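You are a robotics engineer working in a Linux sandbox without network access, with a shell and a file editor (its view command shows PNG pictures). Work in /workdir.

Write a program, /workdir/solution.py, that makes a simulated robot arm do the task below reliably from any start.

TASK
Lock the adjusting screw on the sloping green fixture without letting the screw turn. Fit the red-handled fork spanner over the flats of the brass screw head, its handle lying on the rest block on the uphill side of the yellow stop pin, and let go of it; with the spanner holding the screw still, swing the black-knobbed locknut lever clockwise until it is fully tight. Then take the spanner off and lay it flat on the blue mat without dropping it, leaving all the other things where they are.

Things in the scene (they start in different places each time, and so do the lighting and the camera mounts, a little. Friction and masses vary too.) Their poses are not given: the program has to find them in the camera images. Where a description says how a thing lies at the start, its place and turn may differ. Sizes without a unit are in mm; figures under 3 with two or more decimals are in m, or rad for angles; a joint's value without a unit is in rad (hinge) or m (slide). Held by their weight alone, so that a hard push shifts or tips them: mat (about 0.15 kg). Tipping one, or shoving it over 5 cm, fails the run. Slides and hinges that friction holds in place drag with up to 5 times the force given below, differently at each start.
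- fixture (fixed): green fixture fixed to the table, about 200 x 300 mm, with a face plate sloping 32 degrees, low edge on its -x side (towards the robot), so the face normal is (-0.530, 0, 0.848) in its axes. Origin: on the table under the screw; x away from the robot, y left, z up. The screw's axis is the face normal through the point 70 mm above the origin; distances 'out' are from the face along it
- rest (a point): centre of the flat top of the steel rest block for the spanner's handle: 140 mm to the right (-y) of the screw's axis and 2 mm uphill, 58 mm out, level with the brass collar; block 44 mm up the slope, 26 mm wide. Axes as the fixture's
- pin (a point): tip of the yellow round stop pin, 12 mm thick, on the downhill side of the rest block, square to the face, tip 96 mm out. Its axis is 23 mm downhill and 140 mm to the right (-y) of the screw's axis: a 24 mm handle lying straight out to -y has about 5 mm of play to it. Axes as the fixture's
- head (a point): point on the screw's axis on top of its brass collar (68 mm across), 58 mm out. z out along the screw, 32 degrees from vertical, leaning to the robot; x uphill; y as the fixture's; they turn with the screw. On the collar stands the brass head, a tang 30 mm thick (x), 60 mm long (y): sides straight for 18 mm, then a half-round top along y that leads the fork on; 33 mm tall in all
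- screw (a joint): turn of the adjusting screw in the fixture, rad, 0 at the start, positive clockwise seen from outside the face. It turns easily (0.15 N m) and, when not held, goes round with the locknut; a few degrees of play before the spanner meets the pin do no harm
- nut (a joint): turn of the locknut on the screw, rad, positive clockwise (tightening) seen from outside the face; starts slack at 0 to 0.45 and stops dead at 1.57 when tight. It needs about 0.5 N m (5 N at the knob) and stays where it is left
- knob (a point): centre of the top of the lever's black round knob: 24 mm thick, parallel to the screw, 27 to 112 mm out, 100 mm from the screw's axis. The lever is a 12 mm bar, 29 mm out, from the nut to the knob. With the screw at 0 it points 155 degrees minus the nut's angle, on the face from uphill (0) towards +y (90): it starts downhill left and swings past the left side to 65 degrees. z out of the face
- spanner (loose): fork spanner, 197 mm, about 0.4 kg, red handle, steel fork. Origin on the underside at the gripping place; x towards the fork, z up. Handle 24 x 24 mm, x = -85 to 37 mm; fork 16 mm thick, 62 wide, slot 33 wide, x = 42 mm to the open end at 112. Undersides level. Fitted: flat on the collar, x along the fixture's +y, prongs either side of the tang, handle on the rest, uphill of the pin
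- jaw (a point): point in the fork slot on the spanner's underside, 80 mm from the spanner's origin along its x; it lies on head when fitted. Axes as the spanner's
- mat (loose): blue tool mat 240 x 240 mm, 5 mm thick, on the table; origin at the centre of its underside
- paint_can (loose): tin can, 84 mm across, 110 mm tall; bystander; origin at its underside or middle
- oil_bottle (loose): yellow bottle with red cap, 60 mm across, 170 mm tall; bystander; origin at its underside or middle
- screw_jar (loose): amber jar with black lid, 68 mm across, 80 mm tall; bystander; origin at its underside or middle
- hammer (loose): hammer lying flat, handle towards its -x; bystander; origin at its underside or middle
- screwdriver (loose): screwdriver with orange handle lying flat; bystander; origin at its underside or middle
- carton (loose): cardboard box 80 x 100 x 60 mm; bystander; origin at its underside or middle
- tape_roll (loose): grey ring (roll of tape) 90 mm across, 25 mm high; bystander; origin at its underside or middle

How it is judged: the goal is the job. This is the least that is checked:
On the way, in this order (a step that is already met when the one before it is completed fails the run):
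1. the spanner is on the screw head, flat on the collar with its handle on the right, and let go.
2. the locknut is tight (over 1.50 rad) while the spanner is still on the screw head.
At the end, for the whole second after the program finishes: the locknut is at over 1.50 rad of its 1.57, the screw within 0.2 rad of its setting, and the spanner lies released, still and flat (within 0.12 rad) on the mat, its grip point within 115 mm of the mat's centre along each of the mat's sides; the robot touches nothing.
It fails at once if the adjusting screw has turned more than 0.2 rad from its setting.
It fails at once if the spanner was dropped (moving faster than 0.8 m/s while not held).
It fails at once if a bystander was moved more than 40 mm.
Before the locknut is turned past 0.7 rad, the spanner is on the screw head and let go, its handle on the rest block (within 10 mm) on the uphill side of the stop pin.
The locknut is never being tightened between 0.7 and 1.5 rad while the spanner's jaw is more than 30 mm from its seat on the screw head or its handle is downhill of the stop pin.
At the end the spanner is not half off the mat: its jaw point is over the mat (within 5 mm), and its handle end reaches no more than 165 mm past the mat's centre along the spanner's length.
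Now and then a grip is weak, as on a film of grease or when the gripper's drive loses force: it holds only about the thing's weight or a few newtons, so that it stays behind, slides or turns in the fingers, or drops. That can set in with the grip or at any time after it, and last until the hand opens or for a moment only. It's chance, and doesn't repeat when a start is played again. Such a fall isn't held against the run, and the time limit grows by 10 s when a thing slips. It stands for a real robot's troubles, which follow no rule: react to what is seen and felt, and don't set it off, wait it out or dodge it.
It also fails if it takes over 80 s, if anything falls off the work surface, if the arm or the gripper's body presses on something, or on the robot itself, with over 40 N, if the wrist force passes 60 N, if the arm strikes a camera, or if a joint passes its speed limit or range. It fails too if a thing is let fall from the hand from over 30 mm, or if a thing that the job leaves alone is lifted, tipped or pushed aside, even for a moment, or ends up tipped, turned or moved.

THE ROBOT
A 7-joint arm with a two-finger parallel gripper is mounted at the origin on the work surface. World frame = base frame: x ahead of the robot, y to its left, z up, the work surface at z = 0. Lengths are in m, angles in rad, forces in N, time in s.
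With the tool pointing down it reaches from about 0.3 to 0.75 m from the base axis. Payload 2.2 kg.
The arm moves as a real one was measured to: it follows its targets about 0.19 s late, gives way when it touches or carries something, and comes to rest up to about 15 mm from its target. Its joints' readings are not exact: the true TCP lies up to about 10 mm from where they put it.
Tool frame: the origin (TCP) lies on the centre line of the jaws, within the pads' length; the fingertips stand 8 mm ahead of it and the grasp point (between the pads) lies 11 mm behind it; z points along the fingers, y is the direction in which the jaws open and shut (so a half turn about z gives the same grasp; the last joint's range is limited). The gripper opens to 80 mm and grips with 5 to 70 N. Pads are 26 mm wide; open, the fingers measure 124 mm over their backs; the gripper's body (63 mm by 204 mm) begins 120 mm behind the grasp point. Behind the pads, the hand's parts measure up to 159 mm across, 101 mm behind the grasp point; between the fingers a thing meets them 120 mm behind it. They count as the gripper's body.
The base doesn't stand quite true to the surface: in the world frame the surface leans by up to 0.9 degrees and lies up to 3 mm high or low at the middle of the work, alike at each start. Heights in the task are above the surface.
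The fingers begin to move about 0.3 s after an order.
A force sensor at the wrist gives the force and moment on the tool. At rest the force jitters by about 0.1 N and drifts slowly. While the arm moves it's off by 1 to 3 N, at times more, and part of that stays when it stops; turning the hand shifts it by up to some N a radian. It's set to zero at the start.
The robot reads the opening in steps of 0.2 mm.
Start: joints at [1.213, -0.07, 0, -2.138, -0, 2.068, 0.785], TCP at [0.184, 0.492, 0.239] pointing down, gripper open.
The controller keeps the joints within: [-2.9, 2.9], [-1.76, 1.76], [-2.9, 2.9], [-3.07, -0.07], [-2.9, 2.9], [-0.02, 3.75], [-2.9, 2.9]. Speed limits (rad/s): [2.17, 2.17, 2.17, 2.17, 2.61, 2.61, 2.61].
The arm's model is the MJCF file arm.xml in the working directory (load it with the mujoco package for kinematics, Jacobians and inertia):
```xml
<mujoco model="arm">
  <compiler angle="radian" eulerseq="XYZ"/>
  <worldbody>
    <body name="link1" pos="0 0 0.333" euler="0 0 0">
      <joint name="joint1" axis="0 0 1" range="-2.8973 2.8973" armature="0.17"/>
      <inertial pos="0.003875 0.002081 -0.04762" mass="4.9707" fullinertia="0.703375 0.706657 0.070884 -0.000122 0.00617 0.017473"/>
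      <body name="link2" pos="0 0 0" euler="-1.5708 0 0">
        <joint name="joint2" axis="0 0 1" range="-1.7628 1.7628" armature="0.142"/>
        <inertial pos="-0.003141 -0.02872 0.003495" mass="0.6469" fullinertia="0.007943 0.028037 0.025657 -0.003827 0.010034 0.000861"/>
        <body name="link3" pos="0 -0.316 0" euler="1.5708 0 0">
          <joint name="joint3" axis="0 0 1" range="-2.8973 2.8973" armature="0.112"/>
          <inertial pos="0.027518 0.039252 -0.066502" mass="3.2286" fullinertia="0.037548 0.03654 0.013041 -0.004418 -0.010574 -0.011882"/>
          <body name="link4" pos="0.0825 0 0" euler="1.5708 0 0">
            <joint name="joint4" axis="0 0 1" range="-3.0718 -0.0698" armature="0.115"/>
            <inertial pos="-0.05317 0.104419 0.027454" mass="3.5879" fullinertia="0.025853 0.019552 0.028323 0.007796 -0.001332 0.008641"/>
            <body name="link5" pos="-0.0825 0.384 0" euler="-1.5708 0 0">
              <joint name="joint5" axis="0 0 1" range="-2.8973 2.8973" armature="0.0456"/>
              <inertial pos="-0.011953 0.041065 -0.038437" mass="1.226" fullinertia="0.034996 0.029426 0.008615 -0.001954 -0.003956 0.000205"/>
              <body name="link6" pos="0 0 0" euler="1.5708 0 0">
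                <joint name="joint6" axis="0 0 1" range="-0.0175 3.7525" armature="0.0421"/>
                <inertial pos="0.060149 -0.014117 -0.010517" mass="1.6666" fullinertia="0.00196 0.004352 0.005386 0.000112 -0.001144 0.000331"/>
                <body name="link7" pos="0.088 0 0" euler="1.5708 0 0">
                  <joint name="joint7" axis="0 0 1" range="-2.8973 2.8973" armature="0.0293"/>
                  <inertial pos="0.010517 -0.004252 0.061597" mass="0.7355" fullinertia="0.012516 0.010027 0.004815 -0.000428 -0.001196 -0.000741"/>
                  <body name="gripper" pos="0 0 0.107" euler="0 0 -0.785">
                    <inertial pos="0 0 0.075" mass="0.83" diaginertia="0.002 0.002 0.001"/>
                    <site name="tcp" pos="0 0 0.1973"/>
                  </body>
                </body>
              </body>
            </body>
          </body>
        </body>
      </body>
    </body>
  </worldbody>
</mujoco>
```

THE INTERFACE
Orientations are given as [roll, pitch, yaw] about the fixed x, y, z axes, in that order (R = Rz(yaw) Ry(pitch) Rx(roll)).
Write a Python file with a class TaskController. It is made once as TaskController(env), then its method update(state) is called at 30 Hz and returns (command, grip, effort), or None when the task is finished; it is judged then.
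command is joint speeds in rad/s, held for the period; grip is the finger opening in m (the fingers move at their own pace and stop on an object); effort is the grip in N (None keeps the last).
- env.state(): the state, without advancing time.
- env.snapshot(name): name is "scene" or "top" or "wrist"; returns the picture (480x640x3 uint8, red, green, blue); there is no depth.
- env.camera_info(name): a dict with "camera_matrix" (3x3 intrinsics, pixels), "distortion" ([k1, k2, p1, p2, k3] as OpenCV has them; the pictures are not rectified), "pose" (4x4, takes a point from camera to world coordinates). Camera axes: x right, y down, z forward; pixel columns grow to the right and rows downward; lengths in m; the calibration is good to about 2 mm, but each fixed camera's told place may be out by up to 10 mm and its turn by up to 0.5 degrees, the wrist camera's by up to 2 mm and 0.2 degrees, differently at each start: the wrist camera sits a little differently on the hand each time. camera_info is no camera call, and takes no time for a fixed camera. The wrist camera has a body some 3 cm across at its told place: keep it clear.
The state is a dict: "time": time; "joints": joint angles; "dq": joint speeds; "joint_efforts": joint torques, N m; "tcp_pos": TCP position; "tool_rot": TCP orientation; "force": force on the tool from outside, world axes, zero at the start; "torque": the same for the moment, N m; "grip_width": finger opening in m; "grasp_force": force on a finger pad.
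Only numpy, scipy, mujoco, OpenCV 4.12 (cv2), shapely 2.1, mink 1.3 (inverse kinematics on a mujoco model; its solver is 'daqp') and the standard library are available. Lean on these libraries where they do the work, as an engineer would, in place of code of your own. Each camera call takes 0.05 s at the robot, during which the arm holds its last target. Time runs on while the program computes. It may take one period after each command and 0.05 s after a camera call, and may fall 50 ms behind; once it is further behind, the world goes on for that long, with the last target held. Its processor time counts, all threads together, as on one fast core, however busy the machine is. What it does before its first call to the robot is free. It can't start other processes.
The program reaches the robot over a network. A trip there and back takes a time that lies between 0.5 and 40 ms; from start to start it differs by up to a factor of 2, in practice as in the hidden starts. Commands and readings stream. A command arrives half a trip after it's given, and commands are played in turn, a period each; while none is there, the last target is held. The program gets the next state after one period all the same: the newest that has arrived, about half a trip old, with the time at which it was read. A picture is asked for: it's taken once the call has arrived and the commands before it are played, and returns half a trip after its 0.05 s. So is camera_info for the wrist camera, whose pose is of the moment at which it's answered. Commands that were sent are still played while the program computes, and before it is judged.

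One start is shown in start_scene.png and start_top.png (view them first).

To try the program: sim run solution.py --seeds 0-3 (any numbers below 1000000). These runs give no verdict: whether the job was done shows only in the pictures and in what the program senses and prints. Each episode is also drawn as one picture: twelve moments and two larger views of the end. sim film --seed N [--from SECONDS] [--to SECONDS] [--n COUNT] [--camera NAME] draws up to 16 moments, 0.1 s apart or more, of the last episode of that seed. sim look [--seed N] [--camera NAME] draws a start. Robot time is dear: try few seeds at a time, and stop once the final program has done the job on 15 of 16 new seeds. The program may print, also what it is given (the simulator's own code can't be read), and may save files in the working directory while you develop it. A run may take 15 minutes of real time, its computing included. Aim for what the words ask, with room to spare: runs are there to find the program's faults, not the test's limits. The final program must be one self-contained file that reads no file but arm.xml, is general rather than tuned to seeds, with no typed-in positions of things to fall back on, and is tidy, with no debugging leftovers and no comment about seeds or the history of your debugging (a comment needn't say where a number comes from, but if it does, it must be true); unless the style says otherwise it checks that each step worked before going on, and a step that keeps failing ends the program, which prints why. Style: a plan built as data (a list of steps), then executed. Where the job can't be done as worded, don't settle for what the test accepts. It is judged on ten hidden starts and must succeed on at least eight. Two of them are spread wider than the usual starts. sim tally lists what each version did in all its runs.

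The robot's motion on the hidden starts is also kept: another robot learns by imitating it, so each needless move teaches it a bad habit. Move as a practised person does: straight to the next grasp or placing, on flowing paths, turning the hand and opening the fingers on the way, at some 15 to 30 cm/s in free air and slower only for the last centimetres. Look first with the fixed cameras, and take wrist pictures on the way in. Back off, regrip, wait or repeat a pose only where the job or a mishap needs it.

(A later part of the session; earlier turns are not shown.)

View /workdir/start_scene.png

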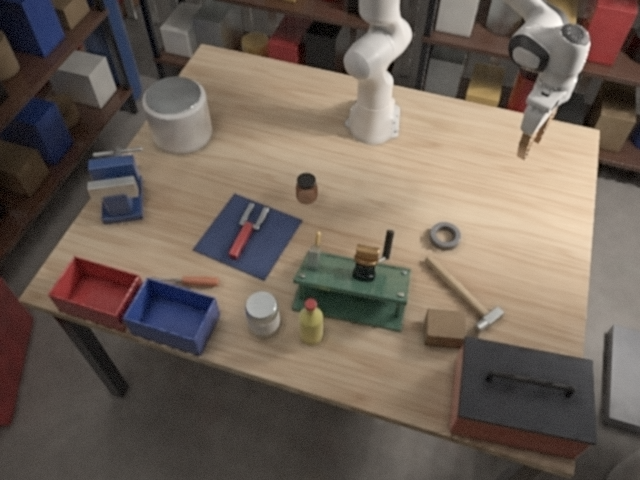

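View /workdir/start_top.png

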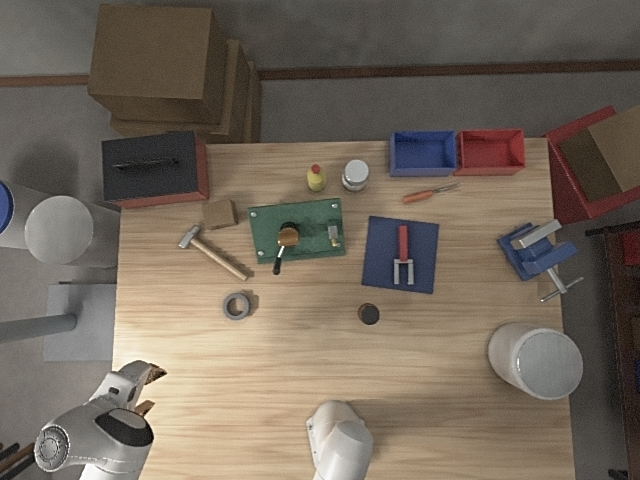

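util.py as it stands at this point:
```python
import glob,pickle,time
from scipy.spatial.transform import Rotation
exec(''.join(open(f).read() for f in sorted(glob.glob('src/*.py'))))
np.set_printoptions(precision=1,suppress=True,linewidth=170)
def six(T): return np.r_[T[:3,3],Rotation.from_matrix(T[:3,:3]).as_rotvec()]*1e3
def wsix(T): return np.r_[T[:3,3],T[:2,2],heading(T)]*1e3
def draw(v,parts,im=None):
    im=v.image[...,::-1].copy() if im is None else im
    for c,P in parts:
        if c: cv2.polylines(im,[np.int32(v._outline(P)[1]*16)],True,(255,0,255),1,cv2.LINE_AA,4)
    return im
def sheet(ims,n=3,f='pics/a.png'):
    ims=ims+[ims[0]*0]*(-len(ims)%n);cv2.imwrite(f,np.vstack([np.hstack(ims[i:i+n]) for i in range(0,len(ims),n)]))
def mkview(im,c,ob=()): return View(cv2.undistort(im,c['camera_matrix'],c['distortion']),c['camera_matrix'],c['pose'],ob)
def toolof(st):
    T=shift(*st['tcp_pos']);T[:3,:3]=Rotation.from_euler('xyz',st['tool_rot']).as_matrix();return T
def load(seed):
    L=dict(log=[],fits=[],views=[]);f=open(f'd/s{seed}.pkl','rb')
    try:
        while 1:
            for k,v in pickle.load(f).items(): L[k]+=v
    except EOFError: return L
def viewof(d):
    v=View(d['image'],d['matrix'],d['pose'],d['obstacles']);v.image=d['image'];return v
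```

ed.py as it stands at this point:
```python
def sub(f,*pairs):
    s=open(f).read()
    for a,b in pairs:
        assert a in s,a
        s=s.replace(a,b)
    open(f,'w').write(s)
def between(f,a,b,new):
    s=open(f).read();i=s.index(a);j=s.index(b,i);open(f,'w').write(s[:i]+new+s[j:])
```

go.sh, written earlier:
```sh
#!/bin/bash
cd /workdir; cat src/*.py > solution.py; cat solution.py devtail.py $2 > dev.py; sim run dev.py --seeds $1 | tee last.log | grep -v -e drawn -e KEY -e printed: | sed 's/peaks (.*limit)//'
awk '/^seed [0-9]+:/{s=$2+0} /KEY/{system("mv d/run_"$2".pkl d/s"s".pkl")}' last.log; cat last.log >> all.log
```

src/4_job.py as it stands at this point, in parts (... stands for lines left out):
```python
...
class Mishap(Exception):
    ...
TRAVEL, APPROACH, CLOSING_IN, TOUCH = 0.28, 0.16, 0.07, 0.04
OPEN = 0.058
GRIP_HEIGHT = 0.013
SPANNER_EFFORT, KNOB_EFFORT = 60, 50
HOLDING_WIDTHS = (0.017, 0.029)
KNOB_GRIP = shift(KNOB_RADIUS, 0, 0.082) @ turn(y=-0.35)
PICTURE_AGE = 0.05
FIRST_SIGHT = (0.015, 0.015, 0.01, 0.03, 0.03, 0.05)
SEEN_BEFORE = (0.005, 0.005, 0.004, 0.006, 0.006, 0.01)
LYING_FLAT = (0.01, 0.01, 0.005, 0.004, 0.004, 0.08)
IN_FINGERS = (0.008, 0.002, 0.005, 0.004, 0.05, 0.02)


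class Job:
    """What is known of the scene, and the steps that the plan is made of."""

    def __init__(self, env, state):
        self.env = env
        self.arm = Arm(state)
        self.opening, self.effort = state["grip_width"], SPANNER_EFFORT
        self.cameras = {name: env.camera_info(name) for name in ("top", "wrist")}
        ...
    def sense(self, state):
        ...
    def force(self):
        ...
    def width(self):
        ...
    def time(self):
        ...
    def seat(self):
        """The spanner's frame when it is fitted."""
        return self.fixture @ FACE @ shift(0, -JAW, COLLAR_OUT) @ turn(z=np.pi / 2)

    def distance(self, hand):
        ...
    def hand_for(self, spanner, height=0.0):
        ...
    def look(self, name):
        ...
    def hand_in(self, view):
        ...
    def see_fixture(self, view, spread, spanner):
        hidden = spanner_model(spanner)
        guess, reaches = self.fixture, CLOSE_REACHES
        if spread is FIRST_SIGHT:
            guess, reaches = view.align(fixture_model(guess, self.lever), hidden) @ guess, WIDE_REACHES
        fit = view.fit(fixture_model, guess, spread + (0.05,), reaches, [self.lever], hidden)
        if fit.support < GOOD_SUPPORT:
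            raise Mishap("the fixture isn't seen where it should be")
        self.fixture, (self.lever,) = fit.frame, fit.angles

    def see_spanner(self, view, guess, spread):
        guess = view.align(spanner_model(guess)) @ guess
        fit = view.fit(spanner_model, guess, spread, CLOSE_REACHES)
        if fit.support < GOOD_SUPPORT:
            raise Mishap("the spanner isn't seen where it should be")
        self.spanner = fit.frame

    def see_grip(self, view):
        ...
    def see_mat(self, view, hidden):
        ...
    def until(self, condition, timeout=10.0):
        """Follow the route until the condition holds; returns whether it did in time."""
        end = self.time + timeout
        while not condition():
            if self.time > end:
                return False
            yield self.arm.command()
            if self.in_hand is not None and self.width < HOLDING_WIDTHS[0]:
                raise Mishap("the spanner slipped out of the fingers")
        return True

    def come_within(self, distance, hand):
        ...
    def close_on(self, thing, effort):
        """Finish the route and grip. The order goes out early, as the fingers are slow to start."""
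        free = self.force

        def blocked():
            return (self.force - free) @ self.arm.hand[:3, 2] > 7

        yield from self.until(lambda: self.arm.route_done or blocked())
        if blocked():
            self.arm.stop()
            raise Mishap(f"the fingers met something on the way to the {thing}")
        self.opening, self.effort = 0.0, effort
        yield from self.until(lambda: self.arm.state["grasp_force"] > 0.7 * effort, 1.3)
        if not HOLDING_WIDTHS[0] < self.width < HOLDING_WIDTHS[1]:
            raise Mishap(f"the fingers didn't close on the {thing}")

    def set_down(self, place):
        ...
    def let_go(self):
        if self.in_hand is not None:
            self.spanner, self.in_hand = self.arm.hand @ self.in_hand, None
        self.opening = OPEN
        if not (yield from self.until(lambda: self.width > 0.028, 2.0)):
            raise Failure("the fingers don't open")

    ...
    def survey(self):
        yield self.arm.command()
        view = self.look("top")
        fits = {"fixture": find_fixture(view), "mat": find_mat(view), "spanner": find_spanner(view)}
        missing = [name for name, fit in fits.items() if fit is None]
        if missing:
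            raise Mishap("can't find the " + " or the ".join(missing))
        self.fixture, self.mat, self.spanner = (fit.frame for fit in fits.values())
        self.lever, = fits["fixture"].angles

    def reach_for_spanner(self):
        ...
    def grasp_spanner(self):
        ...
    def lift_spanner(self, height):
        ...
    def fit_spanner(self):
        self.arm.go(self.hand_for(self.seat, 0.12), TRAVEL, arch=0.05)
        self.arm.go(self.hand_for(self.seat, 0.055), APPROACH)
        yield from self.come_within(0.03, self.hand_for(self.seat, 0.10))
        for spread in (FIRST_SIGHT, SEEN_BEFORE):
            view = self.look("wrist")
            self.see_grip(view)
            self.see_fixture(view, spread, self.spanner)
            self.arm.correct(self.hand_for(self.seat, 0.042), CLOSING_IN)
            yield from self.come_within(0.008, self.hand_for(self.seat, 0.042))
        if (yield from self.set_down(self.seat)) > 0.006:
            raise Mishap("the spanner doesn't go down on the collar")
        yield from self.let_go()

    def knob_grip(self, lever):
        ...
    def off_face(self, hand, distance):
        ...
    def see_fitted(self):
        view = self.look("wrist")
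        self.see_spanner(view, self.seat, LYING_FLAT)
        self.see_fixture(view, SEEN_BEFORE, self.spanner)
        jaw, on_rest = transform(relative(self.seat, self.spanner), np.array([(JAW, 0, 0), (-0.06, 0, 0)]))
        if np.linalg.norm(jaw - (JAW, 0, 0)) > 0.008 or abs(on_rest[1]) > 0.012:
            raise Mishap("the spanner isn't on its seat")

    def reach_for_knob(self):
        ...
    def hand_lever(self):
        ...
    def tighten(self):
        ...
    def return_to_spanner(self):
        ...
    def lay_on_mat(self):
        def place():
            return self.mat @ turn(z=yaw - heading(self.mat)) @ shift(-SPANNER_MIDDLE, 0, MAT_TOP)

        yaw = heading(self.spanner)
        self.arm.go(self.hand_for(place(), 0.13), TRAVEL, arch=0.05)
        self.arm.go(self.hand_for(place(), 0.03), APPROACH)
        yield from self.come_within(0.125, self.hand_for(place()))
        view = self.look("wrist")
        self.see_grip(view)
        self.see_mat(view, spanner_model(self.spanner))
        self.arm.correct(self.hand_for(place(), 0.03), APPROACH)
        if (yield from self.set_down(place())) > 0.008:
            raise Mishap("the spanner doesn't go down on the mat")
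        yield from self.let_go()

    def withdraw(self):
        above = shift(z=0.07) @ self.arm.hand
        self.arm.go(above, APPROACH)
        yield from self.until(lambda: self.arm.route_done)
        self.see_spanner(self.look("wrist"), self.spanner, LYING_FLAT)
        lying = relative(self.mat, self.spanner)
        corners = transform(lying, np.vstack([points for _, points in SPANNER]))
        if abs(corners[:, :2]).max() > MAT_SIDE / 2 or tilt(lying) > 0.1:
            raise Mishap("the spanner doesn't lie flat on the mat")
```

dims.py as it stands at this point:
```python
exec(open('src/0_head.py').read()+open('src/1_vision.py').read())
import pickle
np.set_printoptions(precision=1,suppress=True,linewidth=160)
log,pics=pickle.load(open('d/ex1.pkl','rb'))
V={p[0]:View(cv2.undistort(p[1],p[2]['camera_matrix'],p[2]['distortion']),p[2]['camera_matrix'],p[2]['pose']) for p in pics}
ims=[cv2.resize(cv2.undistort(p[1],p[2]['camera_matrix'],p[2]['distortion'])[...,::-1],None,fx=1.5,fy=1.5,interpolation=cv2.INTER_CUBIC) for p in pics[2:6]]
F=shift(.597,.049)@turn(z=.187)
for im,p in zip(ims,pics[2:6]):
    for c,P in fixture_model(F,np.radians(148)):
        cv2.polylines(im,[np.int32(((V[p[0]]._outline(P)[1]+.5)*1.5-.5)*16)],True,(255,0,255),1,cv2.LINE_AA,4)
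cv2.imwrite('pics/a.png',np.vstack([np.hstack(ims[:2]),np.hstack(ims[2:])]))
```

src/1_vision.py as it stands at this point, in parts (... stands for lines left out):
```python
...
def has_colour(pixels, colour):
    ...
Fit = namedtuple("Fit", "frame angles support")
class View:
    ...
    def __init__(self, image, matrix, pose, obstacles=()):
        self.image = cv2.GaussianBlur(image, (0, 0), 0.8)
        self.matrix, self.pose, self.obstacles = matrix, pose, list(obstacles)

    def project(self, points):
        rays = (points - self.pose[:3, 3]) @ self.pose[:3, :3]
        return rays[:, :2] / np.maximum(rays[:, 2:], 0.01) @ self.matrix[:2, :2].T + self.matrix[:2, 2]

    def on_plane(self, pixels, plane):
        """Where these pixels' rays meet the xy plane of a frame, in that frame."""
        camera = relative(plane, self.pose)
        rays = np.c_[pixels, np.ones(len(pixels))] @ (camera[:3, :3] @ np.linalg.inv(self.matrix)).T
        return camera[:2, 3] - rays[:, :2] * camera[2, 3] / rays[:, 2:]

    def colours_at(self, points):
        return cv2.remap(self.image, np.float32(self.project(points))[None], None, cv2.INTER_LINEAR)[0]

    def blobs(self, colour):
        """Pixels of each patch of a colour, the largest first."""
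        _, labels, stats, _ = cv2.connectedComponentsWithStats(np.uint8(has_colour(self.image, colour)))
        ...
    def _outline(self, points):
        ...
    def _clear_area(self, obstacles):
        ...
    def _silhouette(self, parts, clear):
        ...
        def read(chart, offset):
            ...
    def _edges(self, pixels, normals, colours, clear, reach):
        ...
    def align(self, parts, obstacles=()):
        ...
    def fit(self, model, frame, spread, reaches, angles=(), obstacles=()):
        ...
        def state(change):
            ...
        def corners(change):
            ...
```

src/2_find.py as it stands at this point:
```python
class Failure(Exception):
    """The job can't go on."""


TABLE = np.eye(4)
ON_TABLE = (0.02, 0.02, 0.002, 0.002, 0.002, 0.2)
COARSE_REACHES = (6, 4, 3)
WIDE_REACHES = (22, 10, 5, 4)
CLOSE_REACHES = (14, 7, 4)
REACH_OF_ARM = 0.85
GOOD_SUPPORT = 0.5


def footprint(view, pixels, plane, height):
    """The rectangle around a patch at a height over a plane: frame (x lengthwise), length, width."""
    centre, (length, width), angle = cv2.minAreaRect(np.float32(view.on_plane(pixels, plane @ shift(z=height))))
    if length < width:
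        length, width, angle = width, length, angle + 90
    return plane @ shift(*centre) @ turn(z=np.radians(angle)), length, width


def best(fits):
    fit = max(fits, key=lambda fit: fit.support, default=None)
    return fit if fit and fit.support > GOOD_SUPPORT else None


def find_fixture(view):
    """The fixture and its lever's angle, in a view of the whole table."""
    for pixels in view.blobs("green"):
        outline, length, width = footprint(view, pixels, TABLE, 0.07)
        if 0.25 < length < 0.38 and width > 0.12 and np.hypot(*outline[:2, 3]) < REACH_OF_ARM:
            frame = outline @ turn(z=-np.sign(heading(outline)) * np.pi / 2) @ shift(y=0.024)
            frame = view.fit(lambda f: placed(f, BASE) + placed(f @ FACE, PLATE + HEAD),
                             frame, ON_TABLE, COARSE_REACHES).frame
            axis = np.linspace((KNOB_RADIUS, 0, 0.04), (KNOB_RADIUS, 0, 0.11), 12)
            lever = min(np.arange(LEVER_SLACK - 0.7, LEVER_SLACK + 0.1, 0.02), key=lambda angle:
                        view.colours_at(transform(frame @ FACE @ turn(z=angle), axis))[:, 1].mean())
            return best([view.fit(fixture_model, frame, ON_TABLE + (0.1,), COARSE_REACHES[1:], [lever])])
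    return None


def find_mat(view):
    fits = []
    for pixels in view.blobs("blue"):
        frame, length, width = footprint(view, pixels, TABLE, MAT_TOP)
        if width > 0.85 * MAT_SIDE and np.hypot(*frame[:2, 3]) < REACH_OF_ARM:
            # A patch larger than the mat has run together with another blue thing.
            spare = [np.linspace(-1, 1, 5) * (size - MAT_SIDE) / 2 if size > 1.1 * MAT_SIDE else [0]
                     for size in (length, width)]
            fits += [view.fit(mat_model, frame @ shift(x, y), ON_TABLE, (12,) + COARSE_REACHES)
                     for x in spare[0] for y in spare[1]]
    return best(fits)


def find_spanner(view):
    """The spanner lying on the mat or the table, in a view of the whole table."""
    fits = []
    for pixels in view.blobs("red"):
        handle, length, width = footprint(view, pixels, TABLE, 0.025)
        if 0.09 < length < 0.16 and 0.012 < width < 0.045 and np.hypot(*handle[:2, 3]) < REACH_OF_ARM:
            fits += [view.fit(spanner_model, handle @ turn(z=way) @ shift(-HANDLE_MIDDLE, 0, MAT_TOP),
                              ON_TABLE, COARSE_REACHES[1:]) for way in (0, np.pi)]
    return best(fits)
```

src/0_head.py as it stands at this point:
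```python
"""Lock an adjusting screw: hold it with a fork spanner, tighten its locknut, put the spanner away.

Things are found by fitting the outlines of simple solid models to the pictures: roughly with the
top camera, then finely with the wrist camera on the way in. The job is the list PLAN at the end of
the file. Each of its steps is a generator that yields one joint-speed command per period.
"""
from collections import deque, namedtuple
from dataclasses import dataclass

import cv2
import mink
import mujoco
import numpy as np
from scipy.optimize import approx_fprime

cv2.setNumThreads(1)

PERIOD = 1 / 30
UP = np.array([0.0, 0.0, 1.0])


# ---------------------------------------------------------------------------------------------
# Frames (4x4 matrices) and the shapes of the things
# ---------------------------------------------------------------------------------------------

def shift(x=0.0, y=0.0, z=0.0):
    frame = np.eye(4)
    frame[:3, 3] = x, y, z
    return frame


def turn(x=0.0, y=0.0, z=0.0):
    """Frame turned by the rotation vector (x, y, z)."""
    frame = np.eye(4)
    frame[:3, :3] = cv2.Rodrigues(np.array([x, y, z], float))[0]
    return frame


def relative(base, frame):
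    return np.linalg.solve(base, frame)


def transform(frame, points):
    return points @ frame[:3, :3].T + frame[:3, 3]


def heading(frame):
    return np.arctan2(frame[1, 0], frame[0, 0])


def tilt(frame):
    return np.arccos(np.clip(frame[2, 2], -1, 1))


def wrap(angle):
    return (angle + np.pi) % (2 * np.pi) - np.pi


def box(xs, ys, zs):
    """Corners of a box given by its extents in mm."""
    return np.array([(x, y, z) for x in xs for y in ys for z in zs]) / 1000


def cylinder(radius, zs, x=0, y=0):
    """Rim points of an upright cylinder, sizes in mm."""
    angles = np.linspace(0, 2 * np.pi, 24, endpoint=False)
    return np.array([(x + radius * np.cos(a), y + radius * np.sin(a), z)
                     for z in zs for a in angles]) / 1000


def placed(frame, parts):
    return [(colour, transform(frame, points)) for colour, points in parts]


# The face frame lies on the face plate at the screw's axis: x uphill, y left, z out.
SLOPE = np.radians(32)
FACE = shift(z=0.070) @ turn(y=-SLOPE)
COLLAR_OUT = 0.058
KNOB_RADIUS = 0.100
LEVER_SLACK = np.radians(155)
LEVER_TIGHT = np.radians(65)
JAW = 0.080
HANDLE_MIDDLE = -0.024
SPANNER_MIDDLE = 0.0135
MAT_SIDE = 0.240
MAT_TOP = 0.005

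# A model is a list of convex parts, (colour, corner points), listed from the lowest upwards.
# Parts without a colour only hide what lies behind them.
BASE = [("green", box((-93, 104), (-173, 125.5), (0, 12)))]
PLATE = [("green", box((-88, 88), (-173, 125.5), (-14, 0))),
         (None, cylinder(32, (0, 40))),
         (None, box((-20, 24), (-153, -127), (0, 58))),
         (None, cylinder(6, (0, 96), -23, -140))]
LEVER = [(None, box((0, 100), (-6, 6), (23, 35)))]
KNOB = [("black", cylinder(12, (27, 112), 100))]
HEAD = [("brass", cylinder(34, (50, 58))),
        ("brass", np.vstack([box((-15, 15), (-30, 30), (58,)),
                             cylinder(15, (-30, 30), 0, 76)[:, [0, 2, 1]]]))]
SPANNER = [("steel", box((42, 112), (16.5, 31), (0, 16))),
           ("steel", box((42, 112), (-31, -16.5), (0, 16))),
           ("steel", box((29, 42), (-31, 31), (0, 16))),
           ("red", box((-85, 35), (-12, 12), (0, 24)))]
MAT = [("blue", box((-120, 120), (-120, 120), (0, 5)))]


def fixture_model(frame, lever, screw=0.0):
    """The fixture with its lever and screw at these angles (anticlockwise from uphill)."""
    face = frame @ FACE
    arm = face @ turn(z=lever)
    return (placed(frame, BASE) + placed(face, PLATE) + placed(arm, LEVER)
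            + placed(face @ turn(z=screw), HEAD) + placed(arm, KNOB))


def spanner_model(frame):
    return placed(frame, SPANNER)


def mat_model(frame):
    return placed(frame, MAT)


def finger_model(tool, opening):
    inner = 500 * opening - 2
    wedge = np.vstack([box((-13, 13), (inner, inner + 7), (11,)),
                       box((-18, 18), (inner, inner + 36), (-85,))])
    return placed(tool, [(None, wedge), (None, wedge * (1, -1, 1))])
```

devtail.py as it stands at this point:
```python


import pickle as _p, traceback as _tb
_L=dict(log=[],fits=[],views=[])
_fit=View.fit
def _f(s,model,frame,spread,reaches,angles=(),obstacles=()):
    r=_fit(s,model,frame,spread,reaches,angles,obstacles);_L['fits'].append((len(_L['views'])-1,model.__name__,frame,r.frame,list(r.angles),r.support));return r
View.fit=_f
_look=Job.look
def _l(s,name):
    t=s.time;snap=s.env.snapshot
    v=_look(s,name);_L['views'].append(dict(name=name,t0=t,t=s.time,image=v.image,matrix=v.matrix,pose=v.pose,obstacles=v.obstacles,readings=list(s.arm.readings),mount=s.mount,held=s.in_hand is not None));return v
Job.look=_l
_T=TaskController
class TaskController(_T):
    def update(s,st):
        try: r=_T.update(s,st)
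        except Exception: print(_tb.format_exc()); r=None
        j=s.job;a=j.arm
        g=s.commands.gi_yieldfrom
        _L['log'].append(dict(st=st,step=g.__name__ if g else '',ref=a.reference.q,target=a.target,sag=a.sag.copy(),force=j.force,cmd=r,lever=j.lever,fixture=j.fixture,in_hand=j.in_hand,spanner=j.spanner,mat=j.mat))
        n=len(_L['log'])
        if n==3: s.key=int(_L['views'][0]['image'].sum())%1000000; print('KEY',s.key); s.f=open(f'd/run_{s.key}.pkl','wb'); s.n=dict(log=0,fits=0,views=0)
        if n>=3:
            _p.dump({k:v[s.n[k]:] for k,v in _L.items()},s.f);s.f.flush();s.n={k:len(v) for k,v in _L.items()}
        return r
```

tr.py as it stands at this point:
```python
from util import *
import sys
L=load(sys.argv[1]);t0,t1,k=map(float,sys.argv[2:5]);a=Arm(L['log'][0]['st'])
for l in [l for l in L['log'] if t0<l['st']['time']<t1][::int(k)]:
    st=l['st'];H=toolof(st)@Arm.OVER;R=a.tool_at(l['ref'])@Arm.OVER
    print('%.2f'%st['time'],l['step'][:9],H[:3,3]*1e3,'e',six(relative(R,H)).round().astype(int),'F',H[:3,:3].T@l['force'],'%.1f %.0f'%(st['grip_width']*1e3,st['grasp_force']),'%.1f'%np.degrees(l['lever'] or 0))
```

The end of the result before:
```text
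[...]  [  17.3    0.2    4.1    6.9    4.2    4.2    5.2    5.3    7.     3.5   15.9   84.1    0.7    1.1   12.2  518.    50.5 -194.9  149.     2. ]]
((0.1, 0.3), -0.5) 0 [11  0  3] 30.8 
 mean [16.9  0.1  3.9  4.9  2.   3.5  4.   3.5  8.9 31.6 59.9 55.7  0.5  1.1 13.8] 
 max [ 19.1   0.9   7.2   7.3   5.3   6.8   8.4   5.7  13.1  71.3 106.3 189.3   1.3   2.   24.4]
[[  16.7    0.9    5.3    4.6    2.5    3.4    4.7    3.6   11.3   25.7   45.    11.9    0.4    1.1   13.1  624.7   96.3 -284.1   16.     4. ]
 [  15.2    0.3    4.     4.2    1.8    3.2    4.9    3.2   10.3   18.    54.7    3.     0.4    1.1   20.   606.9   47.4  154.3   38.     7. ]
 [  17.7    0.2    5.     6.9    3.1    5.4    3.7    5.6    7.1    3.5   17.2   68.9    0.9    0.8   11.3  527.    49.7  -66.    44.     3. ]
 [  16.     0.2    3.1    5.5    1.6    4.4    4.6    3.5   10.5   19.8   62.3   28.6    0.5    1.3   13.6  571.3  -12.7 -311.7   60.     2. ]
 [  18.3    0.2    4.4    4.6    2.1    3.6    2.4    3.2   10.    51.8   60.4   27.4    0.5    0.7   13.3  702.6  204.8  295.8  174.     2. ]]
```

```bash
cd /workdir; python - <<'E'
from util import *
np.set_printoptions(precision=3)
def av(S,a,b):
    s=[x for x in S if a<x['time']<b];R=toolof(s[0])[:3,:3]@OVER[:3,:3];return np.r_[R.T@np.mean([x['force'] for x in s],0),R.T@np.mean([x['torque'] for x in s],0)]
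S=[l[0] for l in pickle.load(open('d/ex1.pkl','rb'))[0]]
print(av(S,20.3,21)-av(S,13,13.7),av(S,25.1,25.8)-av(S,7.2,7.9))
S=[l['st'] for l in load(1)['log']]
print(av(S,6.25,6.6)-av(S,4.3,4.8),av(S,23.4,24.1)-av(S,25,25.6))
E
```

```text
[-0.012 -0.179 -3.938 -0.039  0.14  -0.005] [ 0.166  1.396 -3.477  0.521  0.15   0.067]
[-0.143  0.072 -4.228  0.03  -0.007  0.001] [-0.041  0.07  -3.405 -0.023  0.103 -0.001]
```

```bash
cd /workdir; cat > src/2_find.py <<'E'
# Doubts in a guessed pose: shifts along and turns about its own x, y and z.
ON_TABLE = (0.02, 0.02, 0.002, 0.002, 0.002, 0.2)
FIRST_SIGHT = (0.015, 0.015, 0.01, 0.03, 0.03, 0.05)
SEEN_BEFORE = (0.005, 0.005, 0.004, 0.008, 0.008, 0.015)
LYING_FLAT = (0.01, 0.01, 0.005, 0.004, 0.004, 0.08)
IN_FINGERS = (0.008, 0.002, 0.005, 0.004, 0.05, 0.02)
ANYHOW = (0.02, 0.02, 0.02, 0.2, 0.2, 0.1)

# Distances in pixels over which edges are sought, round by round.
TOP_REACHES = (6, 4, 3)
WIDE_REACHES = (22, 10, 5, 4)
CLOSE_REACHES = (14, 7, 4)

TABLE = np.eye(4)
REACH_OF_ARM = 0.85
GOOD_SUPPORT = 0.5


def footprint(view, pixels, height):
    """The rectangle around a patch at a height over the table: frame (x lengthwise), length, width."""
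    centre, (length, width), angle = cv2.minAreaRect(np.float32(view.on_level(pixels, height)))
    if length < width:
        length, width, angle = width, length, angle + 90
    return shift(*centre) @ turn(z=np.radians(angle)), length, width


def within_reach(frame):
    return np.hypot(*frame[:2, 3]) < REACH_OF_ARM


def best(fits):
    fit = max(fits, key=lambda fit: fit.support, default=None)
    return fit if fit and fit.support > GOOD_SUPPORT else None


def find_fixture(view):
    """The fixture and its lever's angle, in the top view."""
    for pixels in view.blobs("green"):
        outline, length, width = footprint(view, pixels, 0.07)
        if 0.25 < length < 0.38 and width > 0.12 and within_reach(outline):
            frame = outline @ turn(z=-np.sign(heading(outline)) * np.pi / 2) @ shift(y=0.024)
            frame = view.fit(lambda f: placed(f, BASE) + placed(f @ FACE, PLATE + HEAD),
                             frame, ON_TABLE, TOP_REACHES).frame
            knob = np.linspace((KNOB_RADIUS, 0, 0.04), (KNOB_RADIUS, 0, 0.11), 12)
            darkest = min(np.arange(LEVER_SLACK - 0.7, LEVER_SLACK + 0.1, 0.02), key=lambda angle:
                          view.colours_at(transform(frame @ FACE @ turn(z=angle), knob))[:, 1].mean())
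            return best([view.fit(fixture_model, frame, ON_TABLE + (0.1,), TOP_REACHES[1:], [darkest])])
    return None


def find_mat(view):
    """The mat, in the top view."""
    fits = []
    for pixels in view.blobs("blue"):
        frame, length, width = footprint(view, pixels, MAT_TOP)
        if width > 0.85 * MAT_SIDE and within_reach(frame):
            # A patch larger than the mat has run together with another blue thing.
            spare = [np.linspace(-1, 1, 5) * (size - MAT_SIDE) / 2 if size > 1.1 * MAT_SIDE else [0]
                     for size in (length, width)]
            fits += [view.fit(mat_model, frame @ shift(x, y), ON_TABLE, (12, 8) + TOP_REACHES)
                     for x in spare[0] for y in spare[1]]
    return best(fits)


def find_spanner(view):
    """The spanner lying flat, in the top view."""
    fits = []
    for pixels in view.blobs("red"):
        handle, length, width = footprint(view, pixels, 0.025)
        if 0.09 < length < 0.16 and 0.012 < width < 0.045 and within_reach(handle):
            fits += [view.fit(spanner_model, handle @ turn(z=way) @ shift(-HANDLE_MIDDLE, 0, MAT_TOP),
                              ON_TABLE, TOP_REACHES[1:]) for way in (0, np.pi)]
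    return best(fits)


def find_handle(view):
    """The middle of the spanner's handle, however it lies, roughly, in the top view."""
    for pixels in view.blobs("red"):
        handle, length, width = footprint(view, pixels, 0.04)
        if 0.06 < length < 0.16 and 0.012 < width < 0.05 and within_reach(handle):
            return handle
    return None


def find_fallen_spanner(view):
    """The spanner, which may be leaning on something, in a wrist view from well above it."""
    fits = []
    for pixels in view.blobs("red"):
        for height in (0.02, 0.06, 0.10, 0.14):
            handle, length, width = footprint(view, pixels, height)
            if not (0.07 < length < 0.14 and 0.015 < width < 0.045):
                continue
            for way, pitch, roll in product((0, np.pi), (-0.5, 0, 0.5), (-0.55, 0, 0.55)):
                guess = (handle @ shift(z=height) @ turn(z=way) @ turn(y=pitch) @ turn(x=roll)
                         @ shift(-HANDLE_MIDDLE, 0, -0.016))
                fits.append(view.fit(spanner_model, guess, ANYHOW, (16, 8)))
    fits.sort(key=lambda fit: -fit.support)
    return best(view.fit(spanner_model, fit.frame, ANYHOW, (10, 6, 4, 3)) for fit in fits[:6])


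E
cat > src/4_job.py <<'E'
# ---------------------------------------------------------------------------------------------
# The job
# ---------------------------------------------------------------------------------------------

class Mishap(Exception):
    """A step didn't work; the message says how."""


TRAVEL, APPROACH, CLOSING_IN, TOUCH = 0.28, 0.16, 0.07, 0.04
OPEN = 0.056
SPANNER_EFFORT, KNOB_EFFORT, LIGHT_EFFORT = 60, 50, 10
SPANNER_WEIGHT = 4.0
EMPTY_WIDTH = 0.009
HOLDING_WIDTHS = (0.017, 0.029)
SPANNER_GRIP = shift(0.006, 0, 0.014)
KNOB_GRIP = shift(KNOB_RADIUS, 0, 0.082)
EASY_TWIST = 2.72
MOST_PITCH = 0.4
PICTURE_AGE = 0.05


def pitch(frame):
    return np.arctan2(-frame[2, 0], frame[0, 0])


class Job:
    """What is known of the scene, and the steps that the plan is made of."""

    def __init__(self, env):
        self.env = env
        self.arm = Arm(env.state())
        self.opening, self.effort = self.width, SPANNER_EFFORT
        self.cameras = {name: env.camera_info(name) for name in ("top", "wrist")}
        self.mount = relative(self.arm.hand, self.cameras["wrist"]["pose"])
        self.home = self.arm.hand
        self.drift_moments = np.diag([1.0, 1.0, 1.0, 1.0, 0.0])
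        self.fixture = self.lever = self.mat = self.spanner = None
        self.seen_close = False  # whether the wrist camera has corrected the top camera yet
        self.in_hand = None  # the spanner's frame in the hand's, while it is held
        self.taken_from = None
        self.overtwist = 0.0
        self.knob_lean = 0.0

    # Senses

    def sense(self, state):
        before = self.arm.hand
        self.arm.sense(state)
        if self.in_hand is not None:
            self.spanner = self.arm.hand @ self.in_hand
        if self.distance(before) > 0.12 * PERIOD:
            # At speed the hand is in free air: learn the force sensor's offset, which turns with it.
            rows = np.c_[(self.arm.hand - self.home)[:3, :3], UP * (self.in_hand is not None), state["force"]]
            self.drift_moments += rows.T @ rows

    @property
    def force(self):
        offset = np.linalg.solve(self.drift_moments[:4, :4], self.drift_moments[:4, 4])[:3]
        return self.arm.state["force"] - (self.arm.hand - self.home)[:3, :3] @ offset

    @property
    def width(self):
        return self.arm.state["grip_width"]

    @property
    def time(self):
        return self.arm.state["time"]

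    def look(self, name):
        camera = self.cameras[name]
        image = self.env.snapshot(name)
        self.arm.sense(self.env.state())
        image = cv2.undistort(image, camera["camera_matrix"], camera["distortion"])
        if name != "wrist":
            return View(image, camera["camera_matrix"], camera["pose"])
        hand = self.arm.hand_when(self.time - PICTURE_AGE)
        return View(image, camera["camera_matrix"], hand @ self.mount, finger_model(hand, self.width))

    def see_fixture(self, view, spread):
        hidden = spanner_model(self.spanner)
        guess = view.align(fixture_model(self.fixture, self.lever), hidden) @ self.fixture
        fit = best([view.fit(fixture_model, guess, spread + (0.1,), WIDE_REACHES, [self.lever], hidden)])
        if fit is None:
            raise Mishap("the fixture isn't seen where it should be")
        self.fixture, (self.lever,) = fit.frame, fit.angles

    def see_mat(self, view, hidden=()):
        guess = view.align(mat_model(self.mat), hidden) @ self.mat
        fit = view.fit(mat_model, guess, FIRST_SIGHT, WIDE_REACHES, obstacles=hidden)
        if fit.support > 0.75:
            self.mat = fit.frame

    def see_spanner(self, view, guess):
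        fit = best([view.fit(spanner_model, view.align(spanner_model(guess)) @ guess, LYING_FLAT, CLOSE_REACHES)])
        if fit is None:
            raise Mishap("the spanner isn't seen where it should be")
        self.spanner = fit.frame

    def see_grip(self, view):
        """Measure how the spanner lies in the fingers, where it may have slid or turned."""
        hand = view.pose @ np.linalg.inv(self.mount)
        fits = [view.fit(spanner_model, hand @ self.in_hand, IN_FINGERS, CLOSE_REACHES)]
        if fits[0].support < GOOD_SUPPORT + 0.1:
            fits += [view.fit(spanner_model, hand @ turn(y=angle) @ self.in_hand, IN_FINGERS, (40,) + WIDE_REACHES)
                     for angle in np.arange(-0.8, 1.5, 0.2)]
        fit = best(fits)
        if fit is None:
            raise Mishap("the spanner isn't seen in the fingers")
        self.spanner, self.in_hand = fit.frame, relative(hand, fit.frame)

    def see_fitted(self):
        view = self.look("wrist")
        self.see_spanner(view, self.seat)
        self.see_fixture(view, SEEN_BEFORE)
        if not self.is_fitted():
            raise Mishap("the spanner isn't on its seat")

    # Places and states

    @property
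    def seat(self):
        """The spanner's frame when it is fitted."""
        return self.fixture @ FACE @ shift(0, -JAW, COLLAR_OUT) @ turn(z=np.pi / 2)

    def is_fitted(self):
        lying = relative(self.seat, self.spanner)
        points = np.array([(JAW, 0, 0), (JAW - REST_RADIUS, 0, 0)])
        jaw_miss, rest_miss = np.linalg.norm(transform(lying, points) - points, axis=1)
        return self.in_hand is None and jaw_miss < 0.009 and rest_miss < 0.012 and tilt(lying) < 0.1

    def is_put_away(self):
        lying = relative(self.mat, self.spanner)
        corners = np.vstack([points for _, points in spanner_model(lying)])
        return self.in_hand is None and abs(corners[:, :2]).max() < MAT_SIDE / 2 and tilt(lying) < 0.1

    def distance(self, frame):
        return np.linalg.norm(frame[:3, 3] - self.arm.hand[:3, 3])

    def off_face(self, hand, distance):
        return shift(*distance * self.seat[:3, 2]) @ hand

    def spanner_grip(self, height=0.0):
        """The hand's frame over the spanner. Where the last joint's range runs out, leaning the hand helps."""
        lean = -0.5 * self.overtwist
        return (self.spanner @ SPANNER_GRIP @ shift(z=height + 0.01 * abs(lean))
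                @ turn(z=-4 * height * self.overtwist) @ turn(y=lean))

    def knob_grip(self, lever, height=0.0, lean=None):
        lean = self.knob_lean if lean is None else lean
        return self.fixture @ FACE @ turn(z=lever) @ shift(z=height) @ KNOB_GRIP @ turn(y=-lean)

    def holding_at(self, spanner, height=0.0):
        """The hand's frame that holds the spanner at a height over the given frame."""
        return spanner @ shift(z=height) @ np.linalg.inv(self.in_hand)

    # Moves

    def until(self, condition, timeout=8.0):
        """Follow the route until the condition holds; returns whether it did in time."""
        end = self.time + timeout
        while not condition():
            if self.time > end:
                return False
            yield self.arm.command()
            if self.in_hand is not None and self.width < EMPTY_WIDTH:
                self.in_hand = None
                raise Mishap("the spanner slipped out of the fingers")
        return True

    def fly(self, condition):
        """Follow the route through what should be free air until the condition holds."""
        free = self.force
        yield from self.until(lambda: condition() or np.linalg.norm(self.force - free) > 25)
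        if not condition():
            self.arm.stop()
            raise Mishap("the hand is held up on its way")

    def come_within(self, distance, frame):
        yield from self.fly(lambda: self.distance(frame) < distance or self.arm.route_done)

    def close_on(self, thing, effort):
        """Finish the route and grip. The order goes out early, as the fingers are slow to start."""
        free = self.force

        def blocked():
            return (self.force - free) @ self.arm.hand[:3, 2] > 7

        yield from self.until(lambda: self.arm.route_done or blocked())
        if blocked():
            self.arm.stop()
            raise Mishap(f"the fingers met something on the way to the {thing}")
        self.opening, self.effort = 0.0, effort
        yield from self.until(lambda: self.width < HOLDING_WIDTHS[1] and self.arm.state["grasp_force"] > 15, 1.2)
        if not HOLDING_WIDTHS[0] < self.width < HOLDING_WIDTHS[1]:
            raise Mishap(f"the fingers didn't close on the {thing}")

    def set_down(self, place, bearing_force=5.0):
        """Lower the spanner until it bears on something; returns whether that is on the place."""
        free = self.force
        self.arm.go(self.holding_at(place, 0.01), CLOSING_IN)
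        self.arm.go(self.holding_at(place, -0.012), TOUCH)
        bears = yield from self.until(lambda: (self.force - free) @ place[:3, 2] > bearing_force, 5.0)
        self.arm.stop()
        return bears and relative(place, self.spanner)[2, 3] < 0.007

    def let_go(self):
        self.in_hand, self.opening = None, OPEN
        if not (yield from self.until(lambda: self.width > 0.026, 2.0)):
            raise Mishap("the fingers don't open")

    def swing_to_stop(self, free):
        """Take the gripped knob round until the load rises well over the drag and the lever stands still."""
        for angle in np.arange(self.lever - 0.1, LEVER_TIGHT - 0.6, -0.1):
            self.arm.go(self.knob_grip(angle), 0.09 if angle > LEVER_TIGHT else 0.05)
        face = self.fixture @ FACE
        recent = deque(maxlen=7)
        drag, end = 0.0, self.time + 9
        while self.time < end and self.width > EMPTY_WIDTH:
            yield self.arm.command()
            x, y = relative(face, self.arm.hand)[:2, 3]
            # Fingers that are forced apart leave the knob behind the hand.
            before, self.lever = self.lever, np.arctan2(y, x) + max(self.width - 0.024, 0) / 2 / KNOB_RADIUS
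            outward, backward = (face @ turn(z=self.lever))[:3, :2].T
            force = self.force - free
            load = force @ backward
            # Turn the push with the lever, and give way to whatever force is across it.
            self.arm.push(load * (self.lever - before) * outward + 1.5 * PERIOD * (force - load * backward))
            recent.append((self.lever, load))
            angles, loads = np.transpose(recent)
            if self.lever > LEVER_TIGHT + 0.08:
                drag = np.median(loads)
            elif load > drag + 6 and np.ptp(angles) < 0.02:
                return
            if np.linalg.norm(force) > 45:
                return

    # Steps

    def survey(self):
        yield self.arm.command()
        view = self.look("top")
        fits = {"fixture": find_fixture(view), "mat": find_mat(view), "spanner": find_spanner(view)}
        missing = [name for name, fit in fits.items() if fit is None]
        if missing:
            raise Mishap("can't find the " + " or the ".join(missing))
        self.fixture, self.mat, self.spanner = (fit.frame for fit in fits.values())
        self.lever, = fits["fixture"].angles

    def reach_for_spanner(self):
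        self.opening = OPEN
        self.overtwist = twist(self.spanner) - np.clip(twist(self.spanner), -EASY_TWIST, EASY_TWIST)
        height = 0.07 if self.seen_close else 0.15
        self.arm.travel(self.spanner_grip(height), TRAVEL, 0.02, then=[self.spanner_grip()])
        self.arm.go(self.spanner_grip(0.045), APPROACH)
        if not self.seen_close:
            yield from self.come_within(0.16, self.spanner)
            view, from_top = self.look("wrist"), self.mat
            self.see_mat(view)
            self.fixture = shift(*self.mat[:3, 3] - from_top[:3, 3]) @ self.fixture
            self.seen_close = True
            self.see_spanner(view, self.mat @ relative(from_top, self.spanner))
            self.arm.correct(self.spanner_grip(0.03), APPROACH)

    def grasp_spanner(self):
        self.arm.go(self.spanner_grip(), CLOSING_IN)
        yield from self.come_within(0.055, self.spanner_grip())
        self.see_spanner(self.look("wrist"), self.spanner)
        self.arm.correct(self.spanner_grip(), CLOSING_IN)
        yield from self.close_on("spanner", SPANNER_EFFORT)
        seen = relative(self.arm.hand, self.spanner)
        self.in_hand = shift(seen[0, 3], 0, seen[2, 3]) @ turn(y=pitch(seen))
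        self.taken_from = self.spanner

    def lift_spanner(self, height):
        start, gripped = self.arm.hand, self.in_hand
        outward = self.taken_from[:3, 2]
        self.arm.push(SPANNER_WEIGHT * UP)
        self.arm.go(shift(*0.025 * outward) @ start, 0.1)
        self.arm.go(shift(*height * outward) @ start, APPROACH)
        yield from self.fly(lambda: self.distance(start) > 0.02)
        self.see_grip(self.look("wrist"))
        slip = relative(gripped, self.in_hand)
        if np.linalg.norm(slip[[0, 2], 3]) > 0.007 or abs(pitch(slip)) > 0.12:
            raise Mishap("the spanner slides in the fingers")

    def line_up(self, spread):
        """Aim the route at the point over the seat where the spanner just clears the pin and the head."""
        view = self.look("wrist")
        self.see_grip(view)
        if abs(pitch(self.in_hand)) > MOST_PITCH:
            raise Mishap("the spanner has turned in the fingers")
        self.see_fixture(view, spread)
        self.arm.correct(self.holding_at(self.seat, 0.044), CLOSING_IN)

    def carry_to_screw(self):
        self.arm.travel(self.holding_at(self.seat, 0.125), TRAVEL, 0.05, then=[self.holding_at(self.seat)])
        self.arm.go(self.holding_at(self.seat, 0.055), 0.12)
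        yield from self.come_within(0.035, self.holding_at(self.seat, 0.105))
        self.line_up(FIRST_SIGHT)

    def fit_spanner(self):
        for _ in range(3):
            yield from self.come_within(0.016, self.arm.goal.hand)
            self.line_up(SEEN_BEFORE)
            if (yield from self.set_down(self.seat)):
                yield from self.let_go()
                return
            self.arm.go(self.holding_at(self.seat, 0.065), 0.1)
        raise Mishap("the spanner doesn't go down on the collar")

    def reach_for_knob(self):
        start = self.arm.hand
        self.arm.go(self.off_face(start, max(0.0, 0.06 - relative(self.seat, start)[2, 3])), APPROACH)
        sweep = np.linspace(self.lever, LEVER_TIGHT - 0.3, 4)
        self.knob_lean = min((0.0, 0.15, 0.3), key=lambda lean: self.arm.kinematics.posture(
            self.arm.goal.joints, [self.knob_grip(angle, lean=lean) for angle in sweep])[0])
        self.arm.travel(self.knob_grip(self.lever, 0.06), TRAVEL, 0.025, then=map(self.knob_grip, sweep))
        yield from self.fly(lambda: relative(self.seat, self.arm.hand)[2, 3] > 0.055)
        self.see_fitted()
        self.arm.correct(self.knob_grip(self.lever, 0.06), APPROACH)

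    def tighten_nut(self):
        self.arm.go(self.knob_grip(self.lever), 0.1)
        yield from self.come_within(0.045, self.knob_grip(self.lever))
        free = self.force
        yield from self.close_on("knob", KNOB_EFFORT)
        unloaded = self.arm.sag.copy()
        yield from self.swing_to_stop(free)
        self.arm.stop()
        self.arm.adapting = False
        for sag in np.linspace(self.arm.sag, unloaded, 6):
            self.arm.sag = sag
            yield self.arm.command()
        yield from self.let_go()
        self.arm.adapting = True

    def return_to_spanner(self):
        self.overtwist = 0.0
        self.arm.go(self.off_face(self.arm.hand, 0.055), APPROACH)
        self.arm.travel(self.spanner_grip(0.085), TRAVEL, 0.02, then=[self.spanner_grip()])
        self.arm.go(self.spanner_grip(0.04), APPROACH)
        yield from self.come_within(0.06, self.spanner_grip(0.07))
        self.see_fitted()
        screw = SLOT_PLAY - heading(relative(self.seat, self.spanner))
        if self.lever + screw > LEVER_TIGHT + 0.05:
            raise Mishap("the locknut isn't tight")
        self.arm.correct(self.spanner_grip(0.03), APPROACH)

    def lay_on_mat(self):
        yaw = np.arctan2(-self.spanner[0, 1], self.spanner[1, 1])

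        def place():
            return self.mat @ turn(z=yaw - heading(self.mat)) @ shift(-SPANNER_MIDDLE, 0, MAT_TOP)

        def droop():
            """By how much the spanner has turned in the fingers beyond what leaning the hand takes up."""
            return pitch(self.in_hand) - np.clip(pitch(self.in_hand), -MOST_PITCH, MOST_PITCH)

        def hand(height, share=1.0):
            """The hand's frame with the spanner's lower end at this height and this share of the droop left."""
            end = SPANNER_ENDS[int(droop() > 0)]
            spanner = place() @ shift(end, 0, height) @ turn(y=share * droop()) @ shift(-end)
            return self.holding_at(spanner) @ turn(y=(1 - share) * droop())

        self.arm.travel(hand(0.13), TRAVEL, 0.05, then=[hand(0.0)])
        self.arm.go(hand(0.03), APPROACH)
        yield from self.come_within(0.16, hand(0.0))
        view = self.look("wrist")
        self.see_grip(view)
        self.see_mat(view, spanner_model(self.spanner))
        if droop():
            # Stand it on its lower end, and let it turn back in a light grip on the way down.
            self.arm.coast()
            self.arm.go(hand(0.0), CLOSING_IN)
            yield from self.fly(lambda: self.arm.route_done)
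            self.effort = LIGHT_EFFORT
            for share in np.linspace(1, 0, 6)[1:]:
                self.arm.go(hand(0.0, share), CLOSING_IN)
            self.in_hand = turn(y=-droop()) @ self.in_hand
            yield from self.fly(lambda: self.arm.route_done)
        else:
            self.arm.correct(hand(0.03), APPROACH)
            yield from self.come_within(0.06, hand(0.0))
            if not (yield from self.set_down(place())):
                raise Mishap("the spanner doesn't go down on the mat")
        yield from self.let_go()

    def withdraw(self):
        self.arm.go(shift(z=max(0.0, 0.08 - self.distance(self.spanner))) @ self.arm.hand, APPROACH)
        yield from self.fly(lambda: self.arm.route_done)
        self.see_spanner(self.look("wrist"), self.spanner)
        if not self.is_put_away():
            raise Mishap("the spanner doesn't lie flat on the mat")

    # Recoveries

    def look_down_on(self, place):
        """Rise clear of everything, and look for the spanner around a place."""
        level = shift(*place[:2, 3], 0.24) @ turn(z=heading(self.arm.hand)) @ shift(-0.04)
        self.arm.go(self.arm.goal.hand @ shift(z=np.clip(0.2 - self.arm.goal.hand[2, 3], 0, 0.07)), APPROACH)
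        self.arm.travel(level, TRAVEL, 0.02, then=[])
        yield from self.until(lambda: self.arm.route_done and abs(self.arm.state["dq"]).max() < 0.1)
        return find_fallen_spanner(self.look("wrist"))

    def regain_spanner(self):
        """Put the spanner down if it is still held, and find where it lies."""
        self.arm.coast()
        self.arm.adapting = True
        just_taken = self.taken_from is not None and np.linalg.norm(
            relative(self.taken_from, self.arm.hand)[:2, 3]) < 0.025
        try:
            if self.in_hand is not None and just_taken:
                self.arm.go(self.holding_at(self.taken_from, 0.03), APPROACH)
                if (yield from self.set_down(self.taken_from)):
                    yield from self.let_go()
            if self.in_hand is not None:
                self.arm.go(self.arm.goal.hand @ shift(z=0.05), APPROACH)
                yield from self.lay_on_mat()
        except Mishap:
            if self.in_hand is not None:
                raise
            self.arm.coast()
        yield from self.let_go()
        fit = yield from self.look_down_on(self.spanner)
        if fit is None:
            handle = find_handle(self.look("top"))
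            if handle is None:
                self.arm.travel(self.home, TRAVEL, 0.02, then=[])
                yield from self.fly(lambda: self.arm.route_done)
                handle = find_handle(self.look("top"))
            if handle is not None:
                fit = yield from self.look_down_on(handle)
        if fit is None:
            raise Mishap("can't find the spanner")
        self.spanner = fit.frame


E
cat > src/5_plan.py <<'E'
# ---------------------------------------------------------------------------------------------
# The plan
# ---------------------------------------------------------------------------------------------

# After a mishap in a step, the spanner is found again and the plan goes on at the step named by
# resume, or at the one named by shortcut if that step's test says so.
Step = namedtuple("Step", "name action resume")

FITTING = [(Job.is_fitted, "reach for the knob"), (None, "reach for the spanner")]
CLEARING = [(Job.is_put_away, "withdraw"), (None, "reach for the spanner again")]

PLAN = [
    Step("survey the table", Job.survey, None),
    Step("reach for the spanner", Job.reach_for_spanner, FITTING),
    Step("grasp the spanner", Job.grasp_spanner, FITTING),
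    Step("lift the spanner", partial(Job.lift_spanner, height=0.11), FITTING),
    Step("carry it to the screw", Job.carry_to_screw, FITTING),
    Step("fit it and let go", Job.fit_spanner, FITTING),
    Step("reach for the knob", Job.reach_for_knob, FITTING),
    Step("tighten the locknut", Job.tighten_nut, FITTING),
    Step("return to the spanner", Job.return_to_spanner, FITTING),
    Step("reach for the spanner again", lambda job: iter(()) if job.arm.route else job.reach_for_spanner(), CLEARING),
    Step("grasp the spanner again", Job.grasp_spanner, CLEARING),
    Step("take it off", partial(Job.lift_spanner, height=0.07), CLEARING),
    Step("lay it on the mat", Job.lay_on_mat, CLEARING),
    Step("withdraw", Job.withdraw, CLEARING),
]
TRIES = 3


def execute(plan, job):
    """Run the steps in turn, yielding their commands."""
    names = [step.name for step in plan]
    failures = Counter()
    index, recovering = 0, False
    while index < len(plan):
        step = plan[index]
        try:
            if recovering:
                yield from job.regain_spanner()
                index = names.index(next(name for test, name in step.resume if test is None or test(job)))
                recovering = False
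            else:
                yield from step.action(job)
                index += 1
        except Mishap as mishap:
            failures[step.name] += 1
            print(f"{job.time:.1f} s, '{step.name}': {mishap}")
            if failures[step.name] > TRIES:
                print(f"Giving up: '{step.name}' keeps failing.")
                job.arm.coast()
                while not job.arm.route_done:
                    yield job.arm.command()
                return
            recovering = step.resume is not None
    print("Done: the locknut is tight and the spanner lies on the mat.")


class TaskController:
    def __init__(self, env):
        self.job = Job(env)
        self.commands = execute(PLAN, self.job)

    def update(self, state):
        self.job.sense(state)
        command = next(self.commands, None)
        return None if command is None else (command, self.job.opening, self.job.effort)
E
python - <<'E'
from ed import *
between('src/1_vision.py','    def on_plane','    def colours_at','''    def on_level(self, pixels, height):
        """x and y of the points at this height that are seen at these pixels."""
        rays = np.c_[pixels, np.ones(len(pixels))] @ (self.pose[:3, :3] @ np.linalg.inv(self.matrix)).T
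        return self.pose[:2, 3] + rays[:, :2] * (height - self.pose[2, 3]) / rays[:, 2:]

''')
sub('src/2_find.py',('TABLE = np.eye(4)\nREACH','REACH'))
sub('src/0_head.py',('import deque, namedtuple\nfrom dataclasses import dataclass','import Counter, deque, namedtuple\nfrom functools import partial\nfrom itertools import product'),
('JAW = 0.080\n','REST_RADIUS = 0.140\nJAW = 0.080\nSLOT_PLAY = 0.05\nSPANNER_ENDS = (-0.085, 0.112)\n'),('SPANNER_MIDDLE = 0.0135','SPANNER_MIDDLE = np.mean(SPANNER_ENDS)'),
('[(None, box((0, 100), (-6, 6), (23, 35)))]','[("steel", cylinder(6, (30, 100), 29)[:, ::-1])]'))
between('src/0_head.py','def finger_model','\n\n\n','''def finger_model(hand, opening):
    """Two wedges a little larger than the fingers."""
    inner = 500 * opening - 2
    wedge = np.vstack([box((-13, 13), (inner, inner + 7), (-11,)),
                       box((-18, 18), (inner, inner + 36), (85,))])
    return placed(hand, [(None, wedge), (None, wedge * (1, -1, 1))])''')
sub('devtail.py',('a.reference.q','a.reference'),("g.__name__ if g else ''","getattr(g,'__name__','')"))
sub('fits.py',('@Arm.OVER',''))
sub('tr.py',("a.tool_at(l['ref'])@Arm.OVER","a.kinematics.hand(l['ref'])"),('Arm.OVER','OVER'))
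E
./go.sh 2-5
```

```text
seed 2: ran (25.7 s, 0.33 s of it while the program computed)
  : {'wrist_N': 43.66, 'joint_speed': 0.65}
    Done: the locknut is tight and the spanner lies on the mat.
seed 3: ran (29.59 s, 0.54 s of it while the program computed)
  : {'wrist_N': 17.01, 'joint_speed': 0.7}
    Done: the locknut is tight and the spanner lies on the mat.
seed 4: ran (27.16 s, 0.51 s of it while the program computed)
  : {'wrist_N': 18.31, 'joint_speed': 0.43}
    Done: the locknut is tight and the spanner lies on the mat.
seed 5: ran (29.62 s, 1.06 s of it while the program computed)
  : {'wrist_N': 17.41, 'joint_speed': 0.69}
    17.8 s, 'return to the spanner': the spanner isn't on its seat
    20.3 s, 'grasp the spanner': the spanner isn't seen where it should be
    22.8 s, 'grasp the spanner': the spanner isn't seen where it should be
    25.3 s, 'grasp the spanner': the spanner isn't seen where it should be
    27.9 s, 'grasp the spanner': the spanner isn't seen where it should be
    Giving up: 'grasp the spanner' keeps failing.
4 run
```

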